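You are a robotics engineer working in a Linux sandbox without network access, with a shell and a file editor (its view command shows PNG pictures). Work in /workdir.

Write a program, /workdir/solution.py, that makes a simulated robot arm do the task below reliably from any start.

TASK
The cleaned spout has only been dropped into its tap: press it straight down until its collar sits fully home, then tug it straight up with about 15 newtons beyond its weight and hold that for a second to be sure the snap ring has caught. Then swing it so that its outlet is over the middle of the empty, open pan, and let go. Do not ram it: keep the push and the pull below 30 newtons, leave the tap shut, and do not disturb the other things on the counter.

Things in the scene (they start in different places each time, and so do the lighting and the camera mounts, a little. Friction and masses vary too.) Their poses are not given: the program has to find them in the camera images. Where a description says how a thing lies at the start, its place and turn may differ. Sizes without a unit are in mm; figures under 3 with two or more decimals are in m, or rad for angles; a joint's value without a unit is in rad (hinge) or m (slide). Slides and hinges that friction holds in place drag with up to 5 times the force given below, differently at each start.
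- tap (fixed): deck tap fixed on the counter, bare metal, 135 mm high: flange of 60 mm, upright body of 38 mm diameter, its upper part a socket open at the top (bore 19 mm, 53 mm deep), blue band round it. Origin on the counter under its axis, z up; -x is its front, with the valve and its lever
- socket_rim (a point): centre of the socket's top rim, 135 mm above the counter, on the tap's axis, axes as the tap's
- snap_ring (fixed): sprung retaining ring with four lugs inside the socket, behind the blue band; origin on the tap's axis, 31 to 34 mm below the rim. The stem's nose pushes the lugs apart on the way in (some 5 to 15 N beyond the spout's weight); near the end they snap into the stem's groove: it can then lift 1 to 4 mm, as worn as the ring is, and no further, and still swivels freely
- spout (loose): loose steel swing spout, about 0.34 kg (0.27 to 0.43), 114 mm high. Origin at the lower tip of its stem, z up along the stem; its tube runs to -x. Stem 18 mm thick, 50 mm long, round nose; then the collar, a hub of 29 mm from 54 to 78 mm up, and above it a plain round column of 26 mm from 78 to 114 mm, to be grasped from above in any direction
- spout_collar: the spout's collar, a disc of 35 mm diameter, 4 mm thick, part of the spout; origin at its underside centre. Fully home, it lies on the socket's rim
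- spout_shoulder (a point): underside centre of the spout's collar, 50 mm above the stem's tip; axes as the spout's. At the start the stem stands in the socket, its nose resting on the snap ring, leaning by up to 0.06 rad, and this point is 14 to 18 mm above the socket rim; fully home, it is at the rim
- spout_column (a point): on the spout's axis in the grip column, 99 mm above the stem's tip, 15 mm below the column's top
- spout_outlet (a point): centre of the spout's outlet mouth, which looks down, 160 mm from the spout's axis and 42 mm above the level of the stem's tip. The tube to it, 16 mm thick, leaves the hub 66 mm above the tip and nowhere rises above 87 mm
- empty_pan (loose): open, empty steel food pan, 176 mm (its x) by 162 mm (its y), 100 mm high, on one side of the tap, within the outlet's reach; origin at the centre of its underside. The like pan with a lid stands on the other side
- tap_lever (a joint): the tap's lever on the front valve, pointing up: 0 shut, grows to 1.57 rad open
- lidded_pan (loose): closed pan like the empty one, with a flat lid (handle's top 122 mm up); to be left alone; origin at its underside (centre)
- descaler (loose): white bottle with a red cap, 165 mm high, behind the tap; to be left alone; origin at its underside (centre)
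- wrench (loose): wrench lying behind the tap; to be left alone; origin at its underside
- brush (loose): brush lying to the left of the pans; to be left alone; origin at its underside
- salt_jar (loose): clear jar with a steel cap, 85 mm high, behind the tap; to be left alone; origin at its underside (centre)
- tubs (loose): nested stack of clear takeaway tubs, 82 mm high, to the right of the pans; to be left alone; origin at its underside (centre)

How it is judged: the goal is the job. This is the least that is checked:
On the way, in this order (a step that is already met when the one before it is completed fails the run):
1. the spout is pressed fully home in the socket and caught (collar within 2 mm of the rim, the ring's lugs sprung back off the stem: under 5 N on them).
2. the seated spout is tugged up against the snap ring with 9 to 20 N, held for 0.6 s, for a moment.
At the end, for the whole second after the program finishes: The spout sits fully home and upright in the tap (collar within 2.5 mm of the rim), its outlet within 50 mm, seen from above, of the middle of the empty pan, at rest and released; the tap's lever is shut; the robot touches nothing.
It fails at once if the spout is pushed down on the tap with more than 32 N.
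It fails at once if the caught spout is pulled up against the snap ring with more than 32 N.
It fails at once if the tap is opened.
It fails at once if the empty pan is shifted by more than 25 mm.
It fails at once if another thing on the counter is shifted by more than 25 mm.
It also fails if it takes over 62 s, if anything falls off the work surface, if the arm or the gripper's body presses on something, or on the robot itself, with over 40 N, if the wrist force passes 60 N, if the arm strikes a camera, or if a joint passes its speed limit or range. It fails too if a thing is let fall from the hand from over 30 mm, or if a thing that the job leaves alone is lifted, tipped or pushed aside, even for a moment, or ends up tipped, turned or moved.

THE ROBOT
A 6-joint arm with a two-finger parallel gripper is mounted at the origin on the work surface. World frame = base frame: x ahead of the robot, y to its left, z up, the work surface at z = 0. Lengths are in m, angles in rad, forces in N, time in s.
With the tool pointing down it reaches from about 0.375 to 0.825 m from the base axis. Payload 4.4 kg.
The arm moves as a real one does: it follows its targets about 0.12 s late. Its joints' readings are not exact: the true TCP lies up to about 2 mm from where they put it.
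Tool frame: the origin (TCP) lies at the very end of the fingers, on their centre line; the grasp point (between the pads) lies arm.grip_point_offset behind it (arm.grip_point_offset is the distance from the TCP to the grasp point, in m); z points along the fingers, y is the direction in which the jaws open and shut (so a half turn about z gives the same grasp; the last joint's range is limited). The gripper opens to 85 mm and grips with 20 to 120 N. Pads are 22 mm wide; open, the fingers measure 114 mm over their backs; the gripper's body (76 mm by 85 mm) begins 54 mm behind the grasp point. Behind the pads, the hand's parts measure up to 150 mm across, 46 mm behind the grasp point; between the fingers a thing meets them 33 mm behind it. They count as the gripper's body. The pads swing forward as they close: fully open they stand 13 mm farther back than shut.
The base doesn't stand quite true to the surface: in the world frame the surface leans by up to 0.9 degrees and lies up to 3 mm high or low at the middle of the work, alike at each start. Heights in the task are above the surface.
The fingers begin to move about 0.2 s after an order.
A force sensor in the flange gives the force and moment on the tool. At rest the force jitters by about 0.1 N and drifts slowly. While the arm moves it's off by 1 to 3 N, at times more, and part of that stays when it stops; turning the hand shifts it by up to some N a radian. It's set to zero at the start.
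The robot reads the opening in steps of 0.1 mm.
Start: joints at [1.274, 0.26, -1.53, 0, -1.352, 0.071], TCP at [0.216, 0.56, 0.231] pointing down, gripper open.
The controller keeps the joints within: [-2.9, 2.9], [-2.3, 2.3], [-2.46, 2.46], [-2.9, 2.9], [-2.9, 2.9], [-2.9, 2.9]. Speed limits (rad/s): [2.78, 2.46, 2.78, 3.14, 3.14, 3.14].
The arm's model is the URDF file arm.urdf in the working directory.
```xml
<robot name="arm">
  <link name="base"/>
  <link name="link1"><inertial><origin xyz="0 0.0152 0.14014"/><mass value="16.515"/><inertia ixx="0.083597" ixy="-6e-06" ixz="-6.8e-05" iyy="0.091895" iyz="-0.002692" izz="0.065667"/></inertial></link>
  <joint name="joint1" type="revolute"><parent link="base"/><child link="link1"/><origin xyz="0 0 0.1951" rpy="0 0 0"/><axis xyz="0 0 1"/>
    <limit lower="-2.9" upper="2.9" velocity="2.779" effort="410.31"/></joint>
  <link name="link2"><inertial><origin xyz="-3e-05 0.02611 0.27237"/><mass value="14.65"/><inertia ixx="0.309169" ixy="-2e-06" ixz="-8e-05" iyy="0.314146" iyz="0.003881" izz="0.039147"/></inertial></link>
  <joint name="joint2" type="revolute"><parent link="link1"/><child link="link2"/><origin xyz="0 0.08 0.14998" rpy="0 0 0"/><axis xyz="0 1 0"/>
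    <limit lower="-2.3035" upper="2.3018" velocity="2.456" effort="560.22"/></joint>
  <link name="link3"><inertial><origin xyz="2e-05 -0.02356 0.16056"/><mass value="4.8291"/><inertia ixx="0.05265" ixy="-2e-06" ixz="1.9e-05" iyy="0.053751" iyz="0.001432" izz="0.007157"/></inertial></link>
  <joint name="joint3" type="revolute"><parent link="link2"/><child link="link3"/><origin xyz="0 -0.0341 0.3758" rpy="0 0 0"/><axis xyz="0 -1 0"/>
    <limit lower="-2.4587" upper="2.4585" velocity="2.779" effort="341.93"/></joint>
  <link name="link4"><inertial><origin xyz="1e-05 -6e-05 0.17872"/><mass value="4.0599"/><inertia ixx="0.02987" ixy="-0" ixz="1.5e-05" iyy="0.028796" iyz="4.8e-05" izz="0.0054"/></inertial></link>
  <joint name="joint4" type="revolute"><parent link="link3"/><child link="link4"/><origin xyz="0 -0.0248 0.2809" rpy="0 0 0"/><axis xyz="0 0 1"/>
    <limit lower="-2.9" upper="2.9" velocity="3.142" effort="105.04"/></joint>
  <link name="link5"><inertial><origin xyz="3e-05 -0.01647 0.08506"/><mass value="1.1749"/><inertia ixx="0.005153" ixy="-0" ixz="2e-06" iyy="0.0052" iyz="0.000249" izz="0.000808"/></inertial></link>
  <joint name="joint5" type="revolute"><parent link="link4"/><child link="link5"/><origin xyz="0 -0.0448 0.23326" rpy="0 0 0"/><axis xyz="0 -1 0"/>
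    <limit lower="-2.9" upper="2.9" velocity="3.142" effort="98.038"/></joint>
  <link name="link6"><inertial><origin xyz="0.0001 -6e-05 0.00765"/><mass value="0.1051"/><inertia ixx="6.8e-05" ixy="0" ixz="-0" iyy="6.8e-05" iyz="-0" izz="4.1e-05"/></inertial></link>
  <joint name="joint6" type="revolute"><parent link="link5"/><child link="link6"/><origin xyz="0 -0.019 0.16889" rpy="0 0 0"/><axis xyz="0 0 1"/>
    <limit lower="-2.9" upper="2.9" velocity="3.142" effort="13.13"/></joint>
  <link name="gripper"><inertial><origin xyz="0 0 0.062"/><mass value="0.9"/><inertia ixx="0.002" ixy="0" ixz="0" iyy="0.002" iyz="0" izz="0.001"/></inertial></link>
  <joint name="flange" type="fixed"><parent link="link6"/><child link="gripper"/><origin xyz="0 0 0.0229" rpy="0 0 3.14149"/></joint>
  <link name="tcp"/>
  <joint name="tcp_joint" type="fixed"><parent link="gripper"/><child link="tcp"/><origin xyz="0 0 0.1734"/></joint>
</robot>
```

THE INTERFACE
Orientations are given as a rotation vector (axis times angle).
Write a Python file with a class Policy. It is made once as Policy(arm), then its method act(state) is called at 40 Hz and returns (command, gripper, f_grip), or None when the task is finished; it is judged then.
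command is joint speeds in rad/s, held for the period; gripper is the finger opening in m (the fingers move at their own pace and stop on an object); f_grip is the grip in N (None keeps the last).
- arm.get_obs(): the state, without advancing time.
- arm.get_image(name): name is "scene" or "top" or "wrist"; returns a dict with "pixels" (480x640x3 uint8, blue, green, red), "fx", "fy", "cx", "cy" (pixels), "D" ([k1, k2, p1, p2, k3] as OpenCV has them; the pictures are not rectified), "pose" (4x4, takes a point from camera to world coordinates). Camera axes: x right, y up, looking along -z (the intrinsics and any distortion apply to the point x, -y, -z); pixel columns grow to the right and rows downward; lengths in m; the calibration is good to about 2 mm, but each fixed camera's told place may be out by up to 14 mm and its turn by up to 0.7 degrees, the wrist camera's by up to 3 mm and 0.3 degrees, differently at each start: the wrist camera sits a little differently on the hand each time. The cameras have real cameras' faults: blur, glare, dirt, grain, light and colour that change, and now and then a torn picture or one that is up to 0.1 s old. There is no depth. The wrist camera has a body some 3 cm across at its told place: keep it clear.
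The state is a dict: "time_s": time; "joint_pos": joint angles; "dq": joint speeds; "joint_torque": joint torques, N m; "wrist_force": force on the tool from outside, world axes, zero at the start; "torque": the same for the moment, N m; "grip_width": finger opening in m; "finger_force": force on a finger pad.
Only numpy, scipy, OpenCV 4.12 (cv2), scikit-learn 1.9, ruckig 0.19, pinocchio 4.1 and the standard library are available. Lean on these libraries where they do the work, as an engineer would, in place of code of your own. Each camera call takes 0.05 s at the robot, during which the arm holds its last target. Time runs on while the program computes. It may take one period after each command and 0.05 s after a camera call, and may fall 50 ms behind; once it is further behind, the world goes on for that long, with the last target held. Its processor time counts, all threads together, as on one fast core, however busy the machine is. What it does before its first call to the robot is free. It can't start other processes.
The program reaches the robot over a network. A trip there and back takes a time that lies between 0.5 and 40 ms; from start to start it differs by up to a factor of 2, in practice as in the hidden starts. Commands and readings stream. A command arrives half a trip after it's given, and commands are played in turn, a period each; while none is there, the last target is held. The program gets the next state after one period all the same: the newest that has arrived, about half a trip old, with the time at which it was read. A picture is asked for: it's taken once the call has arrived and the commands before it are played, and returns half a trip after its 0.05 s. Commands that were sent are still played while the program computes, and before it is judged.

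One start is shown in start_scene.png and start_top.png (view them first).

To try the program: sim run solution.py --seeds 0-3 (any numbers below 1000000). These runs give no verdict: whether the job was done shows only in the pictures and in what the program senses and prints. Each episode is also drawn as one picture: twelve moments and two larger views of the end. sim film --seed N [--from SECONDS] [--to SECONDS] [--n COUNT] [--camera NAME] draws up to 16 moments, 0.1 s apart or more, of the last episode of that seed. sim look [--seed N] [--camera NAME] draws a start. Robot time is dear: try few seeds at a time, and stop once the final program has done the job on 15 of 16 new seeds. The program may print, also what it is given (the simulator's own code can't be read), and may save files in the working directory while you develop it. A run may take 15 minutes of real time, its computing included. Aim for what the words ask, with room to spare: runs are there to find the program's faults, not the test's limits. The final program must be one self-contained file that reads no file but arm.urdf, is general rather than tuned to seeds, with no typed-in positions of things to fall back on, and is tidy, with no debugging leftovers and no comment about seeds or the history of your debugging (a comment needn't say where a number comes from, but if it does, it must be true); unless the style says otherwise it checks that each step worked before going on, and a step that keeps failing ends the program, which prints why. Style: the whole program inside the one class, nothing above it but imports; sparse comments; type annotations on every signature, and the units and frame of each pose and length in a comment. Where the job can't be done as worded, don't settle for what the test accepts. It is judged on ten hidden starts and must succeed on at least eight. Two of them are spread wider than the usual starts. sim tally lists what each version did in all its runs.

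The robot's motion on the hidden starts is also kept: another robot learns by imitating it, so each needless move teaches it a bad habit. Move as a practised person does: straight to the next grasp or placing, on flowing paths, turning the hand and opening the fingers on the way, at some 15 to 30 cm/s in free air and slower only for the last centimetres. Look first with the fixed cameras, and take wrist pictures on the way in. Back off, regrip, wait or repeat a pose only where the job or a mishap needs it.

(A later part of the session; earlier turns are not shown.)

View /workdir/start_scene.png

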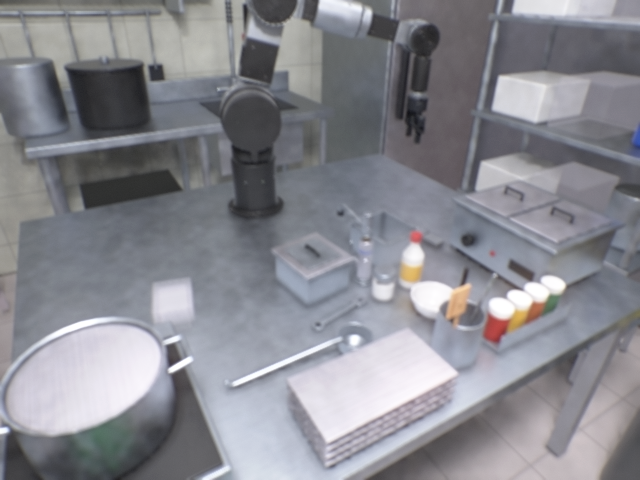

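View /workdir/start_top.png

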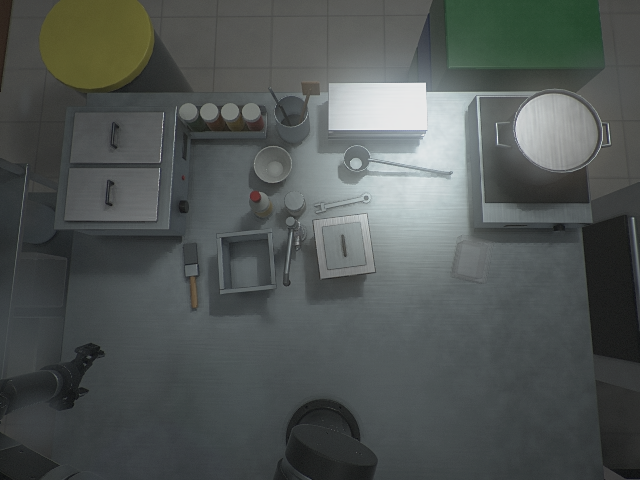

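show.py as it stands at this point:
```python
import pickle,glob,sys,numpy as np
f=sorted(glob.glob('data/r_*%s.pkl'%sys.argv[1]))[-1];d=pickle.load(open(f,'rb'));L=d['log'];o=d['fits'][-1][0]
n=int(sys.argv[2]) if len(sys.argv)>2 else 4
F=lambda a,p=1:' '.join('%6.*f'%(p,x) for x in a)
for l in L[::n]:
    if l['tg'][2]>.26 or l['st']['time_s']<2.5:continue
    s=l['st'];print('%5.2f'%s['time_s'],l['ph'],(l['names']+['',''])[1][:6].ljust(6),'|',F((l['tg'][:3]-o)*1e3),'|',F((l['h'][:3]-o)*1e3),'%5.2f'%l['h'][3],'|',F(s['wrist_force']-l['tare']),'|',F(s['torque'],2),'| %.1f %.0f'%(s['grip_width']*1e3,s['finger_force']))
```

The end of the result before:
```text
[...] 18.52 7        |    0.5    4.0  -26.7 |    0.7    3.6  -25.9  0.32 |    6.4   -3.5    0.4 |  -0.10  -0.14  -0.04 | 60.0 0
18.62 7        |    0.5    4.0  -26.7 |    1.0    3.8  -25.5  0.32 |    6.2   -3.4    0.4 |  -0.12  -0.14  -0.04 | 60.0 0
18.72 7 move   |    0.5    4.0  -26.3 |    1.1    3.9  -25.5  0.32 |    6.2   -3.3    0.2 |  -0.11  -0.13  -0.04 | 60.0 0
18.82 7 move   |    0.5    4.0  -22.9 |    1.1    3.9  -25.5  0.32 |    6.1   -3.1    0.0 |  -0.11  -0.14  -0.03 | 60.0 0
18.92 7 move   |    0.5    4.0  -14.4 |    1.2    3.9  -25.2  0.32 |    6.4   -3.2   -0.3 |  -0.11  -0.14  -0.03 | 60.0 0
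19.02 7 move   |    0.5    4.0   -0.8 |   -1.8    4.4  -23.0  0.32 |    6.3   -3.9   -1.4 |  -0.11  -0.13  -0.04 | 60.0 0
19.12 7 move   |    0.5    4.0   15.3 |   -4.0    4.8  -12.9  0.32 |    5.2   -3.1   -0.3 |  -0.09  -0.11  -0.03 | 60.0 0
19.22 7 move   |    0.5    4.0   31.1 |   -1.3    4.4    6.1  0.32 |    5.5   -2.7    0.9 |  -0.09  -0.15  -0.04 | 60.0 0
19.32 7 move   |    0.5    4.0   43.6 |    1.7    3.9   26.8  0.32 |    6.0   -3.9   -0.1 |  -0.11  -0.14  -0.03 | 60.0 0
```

```bash
cd /workdir; cat > plot.py <<'E'
import cv2,numpy as np
COL=[(0,0,220),(0,150,0),(220,0,0),(0,0,0),(200,0,200),(0,160,200)]
def plot(t,panels,fn,W=1800,H=230):
    out=[]
    for name,Y in panels:
        Y=np.array(Y).reshape(-1,len(t));im=np.full((H,W,3),255,'u1');lo,hi=Y.min(),Y.max()+1e-9
        X=lambda a:50+(a-t[0])/(t[-1]-t[0])*(W-60);V=lambda a:H-12-(a-lo)/(hi-lo)*(H-24)
        for s in np.arange(np.ceil(t[0]),t[-1]):cv2.line(im,(int(X(s)),0),(int(X(s)),H),(225,)*3);cv2.putText(im,'%d'%s,(int(X(s)),H-2),0,.4,(0,0,0))
        st=10**np.floor(np.log10((hi-lo)/2));st*=1 if (hi-lo)/st<8 else 2
        for v in np.arange(np.ceil(lo/st)*st,hi,st):cv2.line(im,(50,int(V(v))),(W,int(V(v))),(225 if abs(v)>1e-9 else 150,)*3);cv2.putText(im,'%.3g'%round(v,6),(0,int(V(v))+4),0,.4,(0,0,0))
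        for y,c in zip(Y,COL):cv2.polylines(im,[np.c_[X(t),V(y)].astype(int)],0,c,1,cv2.LINE_AA)
        cv2.putText(im,name,(60,14),0,.5,(0,0,0));im[-1]=0;out.append(im)
    cv2.imwrite(fn,np.vstack(out))
E
cat > j.py <<'E'
import pickle,glob,sys,pinocchio as pin
from plot import *
m=pin.buildModelFromUrdf('arm.urdf');D=m.createData();fid=m.getFrameId('tcp')
def load(tag,t0=3.3):
    L=pickle.load(open(sorted(glob.glob('data/r_*%s.pkl'%tag))[-1],'rb'))['log'];L=[l for l in L if l['st']['time_s']>t0]
    g=lambda k:np.array([l['st'][k] for l in L])
    t,q,tau=g('time_s'),g('joint_pos'),g('joint_torque');qc=np.array([l['q'] for l in L]);F=g('wrist_force')-L[-1]['tare']
    G=np.array([pin.computeGeneralizedGravity(m,D,a).copy() for a in q])
    return L,t,q,qc,tau-G,F,g('dq')
if __name__=='__main__':
    L,t,q,qc,tau,F,dq=load(sys.argv[1]);k=(t>float(sys.argv[2]))&(t<float(sys.argv[3]));t,q,qc,tau,F=[a[k] for a in(t,q,qc,tau,F)]
    np.set_printoptions(precision=3,suppress=True);print(q[50],pin.computeFrameJacobian(m,D,q[50],fid,pin.LOCAL_WORLD_ALIGNED))
    P=[('F',F.T)]
    for j in(0,1,2,4):P+=[('j%d cmd,q mrad'%(j+1),[(qc[:,j]-q[0,j])*1e3,(q[:,j]-q[0,j])*1e3]),('tau-g',tau[:,j])]
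    plot(t,P,'t.png',H=210)
E
python3 j.py '' 4.9 17
```

View /workdir/t.png

```text
[-0.172  0.331 -1.529  0.    -1.281 -1.667] [[ 0.147 -0.154  0.504  0.042  0.36  -0.   ]
 [ 0.599  0.027 -0.087  0.348 -0.062  0.   ]
 [-0.    -0.615  0.493 -0.061  0.    -0.   ]
 [ 0.     0.171 -0.171  0.944 -0.171  0.   ]
 [ 0.     0.985 -0.985 -0.164 -0.985  0.   ]
 [ 1.     0.    -0.    -0.285 -0.    -1.   ]]
```

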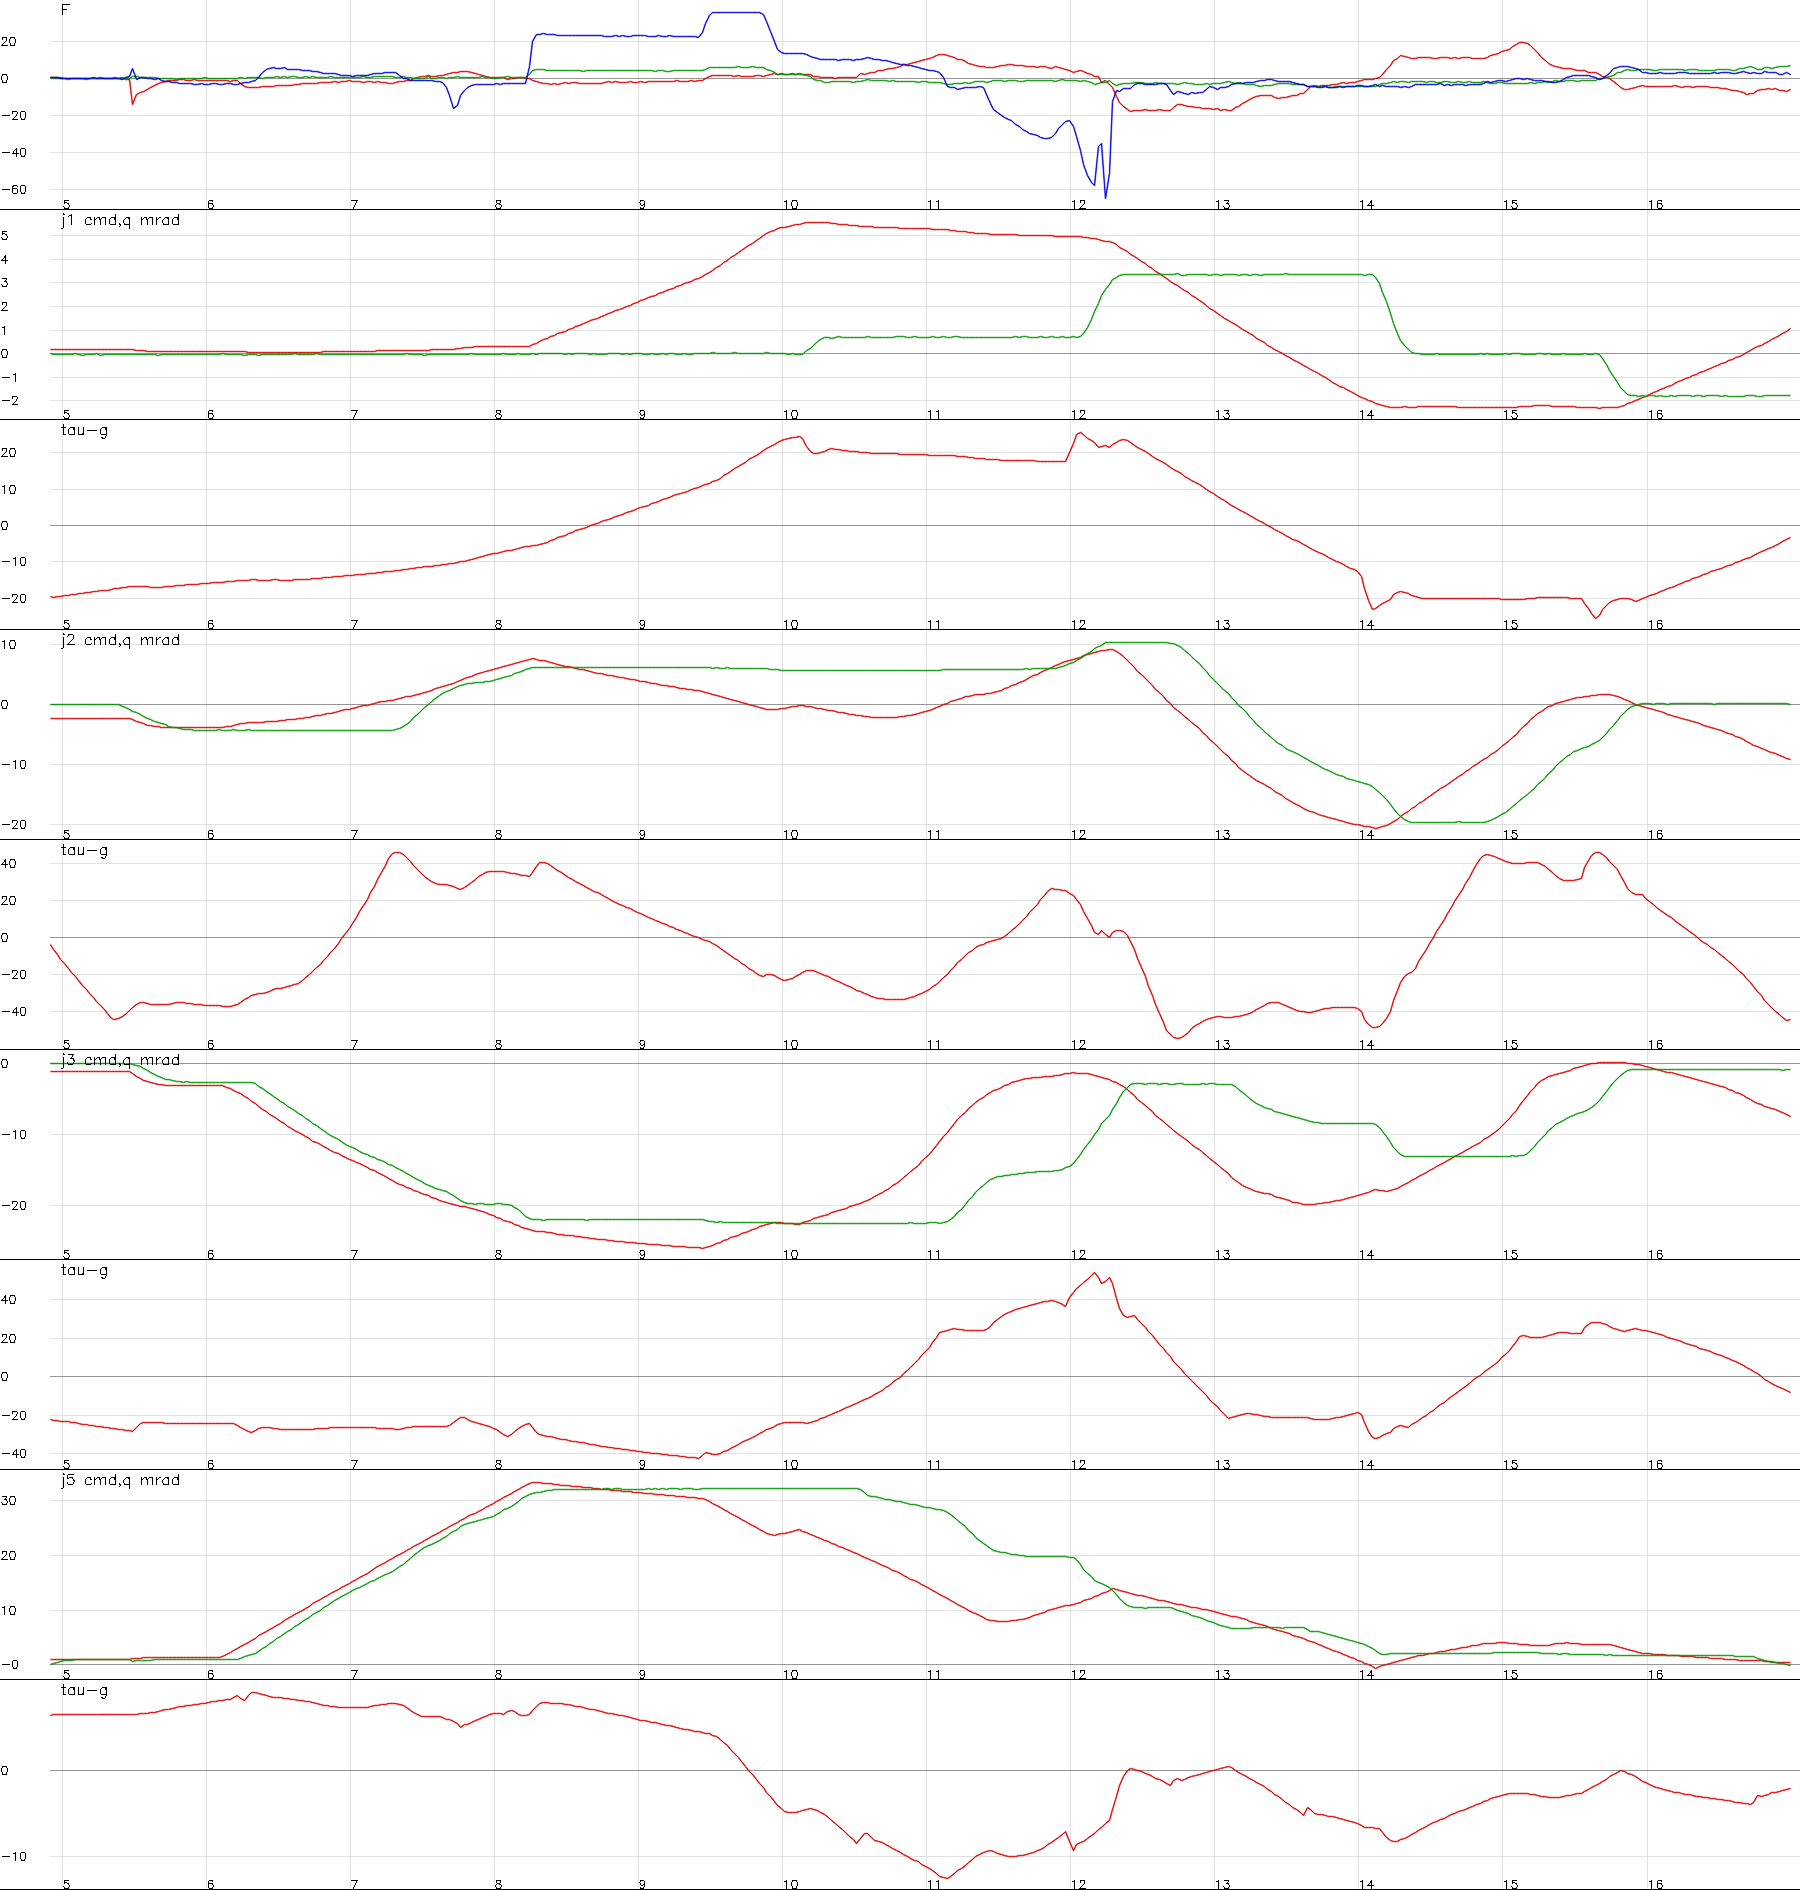

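```bash
cd /workdir; cat > j2.py <<'E'
from j import *
from scipy.signal import lfilter
np.set_printoptions(precision=3,suppress=True,linewidth=200)
L,t,q,qc,tau,F,dq=load('',4.0)
k=(t>8.5)&(t<11.8)|(t>12.5)&(t<13.5)|(t>16.1)&(t<17.5)
P=[('F',F.T),('|F| raw',[np.linalg.norm(l['st']['wrist_force']) for l in L])]
for j in range(6):
    best=None
    for d in np.arange(0,.15,.0125):
      for T in (1e-3,.02,.04,.06,.08,.12):
        a=np.exp(-.025/T);c=np.interp(t-d,t,qc[:,j]);c=lfilter([1-a],[1,-a],c-c[0])+c[0]
        A=np.c_[c-q[:,j],dq[:,j],np.gradient(c,t)];dA=A[4:]-A[:-4];dy=tau[4:,j]-tau[:-4,j];kk=k[4:]&k[:-4]
        w=np.linalg.lstsq(dA[kk],dy[kk],rcond=None)[0];r=np.std(dy[kk]-dA[kk]@w)
        if best is None or r<best[0]:best=(r,d,T,w,A)
    print(j,best[:4]);I=tau[:,j]-best[4]@best[3]
    if j<5:P+=[('j%d I, Kp e'%(j+1),[I,best[4][:,0]*best[3][0]])]
kk=(t>4.8)&(t<18.7)
plot(t[kk],[(n,np.array(Y).reshape(-1,len(t))[:,kk]) for n,Y in P],'t.png',H=250)
E
python3 j2.py
```

View /workdir/t.png

```text
0 (np.float64(0.28340735639166187), np.float64(0.1), 0.06, array([5817.067, -328.842,  542.075]))
1 (np.float64(0.5419585345313944), np.float64(0.08750000000000001), 0.06, array([7976.661, -592.191,  553.307]))
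2 (np.float64(0.3116244022958469), np.float64(0.0625), 0.04, array([4858.226, -270.189,   36.805]))
3 (np.float64(0.013312900712317534), np.float64(0.1375), 0.12, array([-1.854e+01, -3.359e+00,  2.797e+13]))
4 (np.float64(0.06596114825350713), np.float64(0.08750000000000001), 0.08, array([1364.225,  -27.955,   46.384]))
5 (np.float64(0.025905333322604827), np.float64(0.1), 0.08, array([435.536,  -1.455,  12.862]))
```

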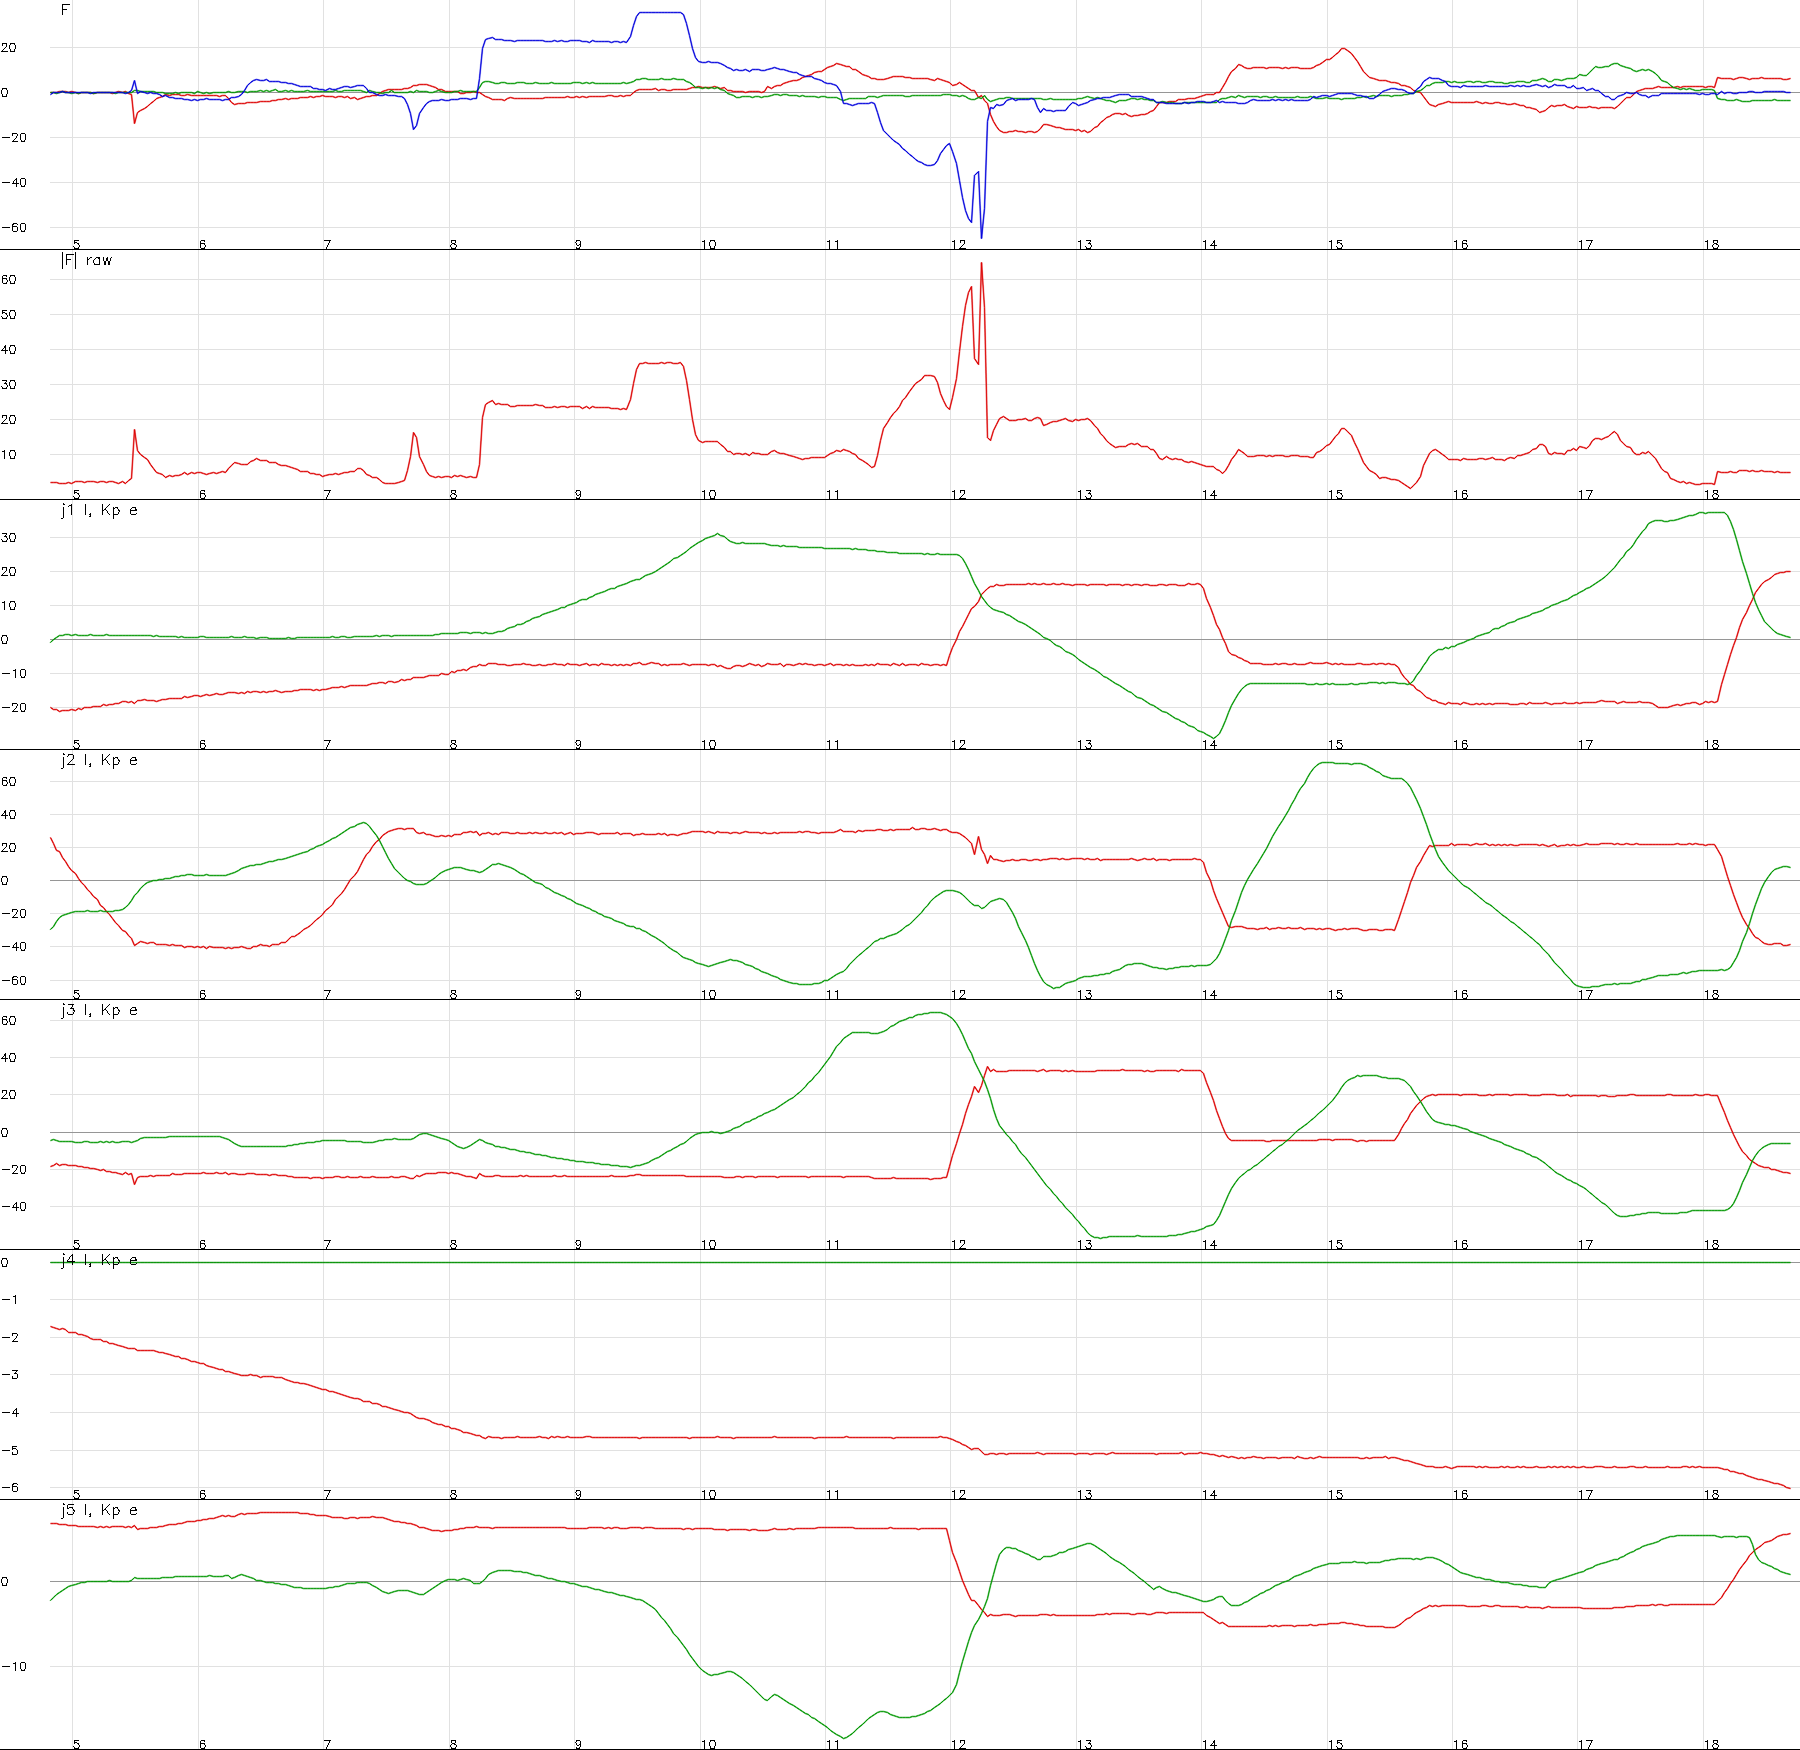

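```bash
cd /workdir; cat > idn.py <<'E'
import numpy as np,pickle,time
class Policy:
    def __init__(s,arm):
        s.L=[];Z=[0.]
        s.u=Z*6+[.04]+Z*15+[-.08]+Z*15+[.04]+Z*12+[-.004]*70+[.008]*50+[.04]*16
    def act(s,st):
        k=len(s.L)
        if k==len(s.u):pickle.dump((s.L,s.u),open('data/id_%d.pkl'%(time.time()*1000),'wb'));return None
        s.L.append(st);return np.ones(6)*s.u[k],.085,None
E
sim run idn.py --seeds 0-1; cat > id2.py <<'E'
from j import *
from scipy.optimize import least_squares
from scipy.signal import lfilter
np.set_printoptions(precision=3,suppress=True,linewidth=200)
PP=[]
for f in sorted(glob.glob('data/id_*')):
    L,u=pickle.load(open(f,'rb'));g=lambda k:np.array([l[k] for l in L]);t,q,tau,dq=g('time_s'),g('joint_pos'),g('joint_torque'),g('dq')
    tau=tau-np.array([pin.computeGeneralizedGravity(m,D,a).copy() for a in q]);print(t[:5]);print((tau[5:24]-tau[5]).T);print('noise',q[:6].std(0)*1e3,tau[:6].std(0),tau[0],dq[:6].std(0)*1e3)
    PP.append((q-q[0],tau))
c=np.cumsum(u)*.025;P=[]
for j in range(5):P+=[('q%d'%(j+1),[c*1e3]+[p[0][:,j]*1e3 for p in PP]),('tau',[c*0]+[p[1][:,j] for p in PP])]
plot(t,P,'t.png',H=190)
E
python3 id2.py
```

View /workdir/t.png

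```text
seed 0: ran (5.97 s)
  peaks (forces smoothed over 0.04 s; joint_speed as a share of its limit): {'wrist_N': 0.3, 'joint_speed': 0.02}
seed 1: ran (5.97 s)
  peaks (forces smoothed over 0.04 s; joint_speed as a share of its limit): {'wrist_N': 0.3, 'joint_speed': 0.02}
seed 0 drawn, picture: /workdir/pics/film_9_0.png
seed 1 drawn, picture: /workdir/pics/film_9_1.png
2 run
[0.    0.025 0.05  0.075 0.1  ]
[[ 0.    -0.008 -0.011  2.794  5.033  6.121  6.689  7.107  7.5    7.944  8.4    8.879  9.398  9.919 10.458 11.045 11.622 12.184 12.761]
 [ 0.    -0.408 -0.798  2.46   5.127  6.211  6.628  6.804  7.     7.174  7.419  7.665  7.968  8.321  8.659  9.023  9.413  9.777 10.161]
 [ 0.     0.263  0.529  2.464  4.34   5.546  6.484  7.276  8.044  8.789  9.517 10.25  10.986 11.759 12.495 13.233 13.981 14.745 15.509]
 [ 0.    -0.    -0.028  0.261  0.633  0.916  1.173  1.397  1.587  1.758  1.926  2.099  2.238  2.385  2.532  2.658  2.804  2.974  3.102]
 [ 0.     0.002  0.009  0.243  0.568  0.867  1.139  1.336  1.512  1.7    1.871  2.033  2.188  2.349  2.489  2.625  2.772  2.908  3.065]
 [ 0.     0.013  0.02   0.049  0.126  0.214  0.286  0.362  0.418  0.491  0.533  0.593  0.628  0.672  0.711  0.762  0.818  0.833  0.881]]
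noise [0.019 0.014 0.013 0.016 0.009 0.02 ] [0.008 0.7   0.455 0.009 0.01  0.005] [  0.349 -16.015  10.628   0.008  -0.002   0.004] [0.198 0.296 0.468 0.497 0.522 0.344]
[0.    0.025 0.05  0.075 0.1  ]
[[ 0.    -0.011  0.009  2.795  5.028  6.111  6.689  7.107  7.511  7.931  8.387  8.864  9.377  9.941 10.464 11.033 11.605 12.194 12.76 ]
 [ 0.    -0.405 -0.812  2.449  5.134  6.202  6.621  6.755  6.959  7.16   7.399  7.657  7.96   8.3    8.653  9.003  9.378  9.771 10.141]
 [ 0.     0.267  0.533  2.487  4.331  5.534  6.488  7.286  8.026  8.77   9.492 10.24  10.981 11.721 12.48  13.224 13.981 14.741 15.495]
 [ 0.     0.     0.006  0.268  0.649  0.918  1.179  1.4    1.583  1.768  1.936  2.097  2.24   2.375  2.533  2.679  2.818  2.959  3.103]
 [ 0.    -0.001 -0.009  0.237  0.552  0.844  1.1    1.318  1.527  1.686  1.864  2.03   2.194  2.334  2.471  2.605  2.755  2.893  3.053]
 [ 0.    -0.008 -0.017  0.034  0.131  0.194  0.293  0.355  0.416  0.455  0.522  0.57   0.623  0.66   0.703  0.746  0.788  0.832  0.862]]
noise [0.009 0.012 0.016 0.018 0.014 0.011] [0.006 0.696 0.458 0.003 0.009 0.01 ] [  0.351 -16.029  10.634   0.01    0.01    0.01 ] [0.56  0.366 0.267 0.622 0.909 0.148]
```

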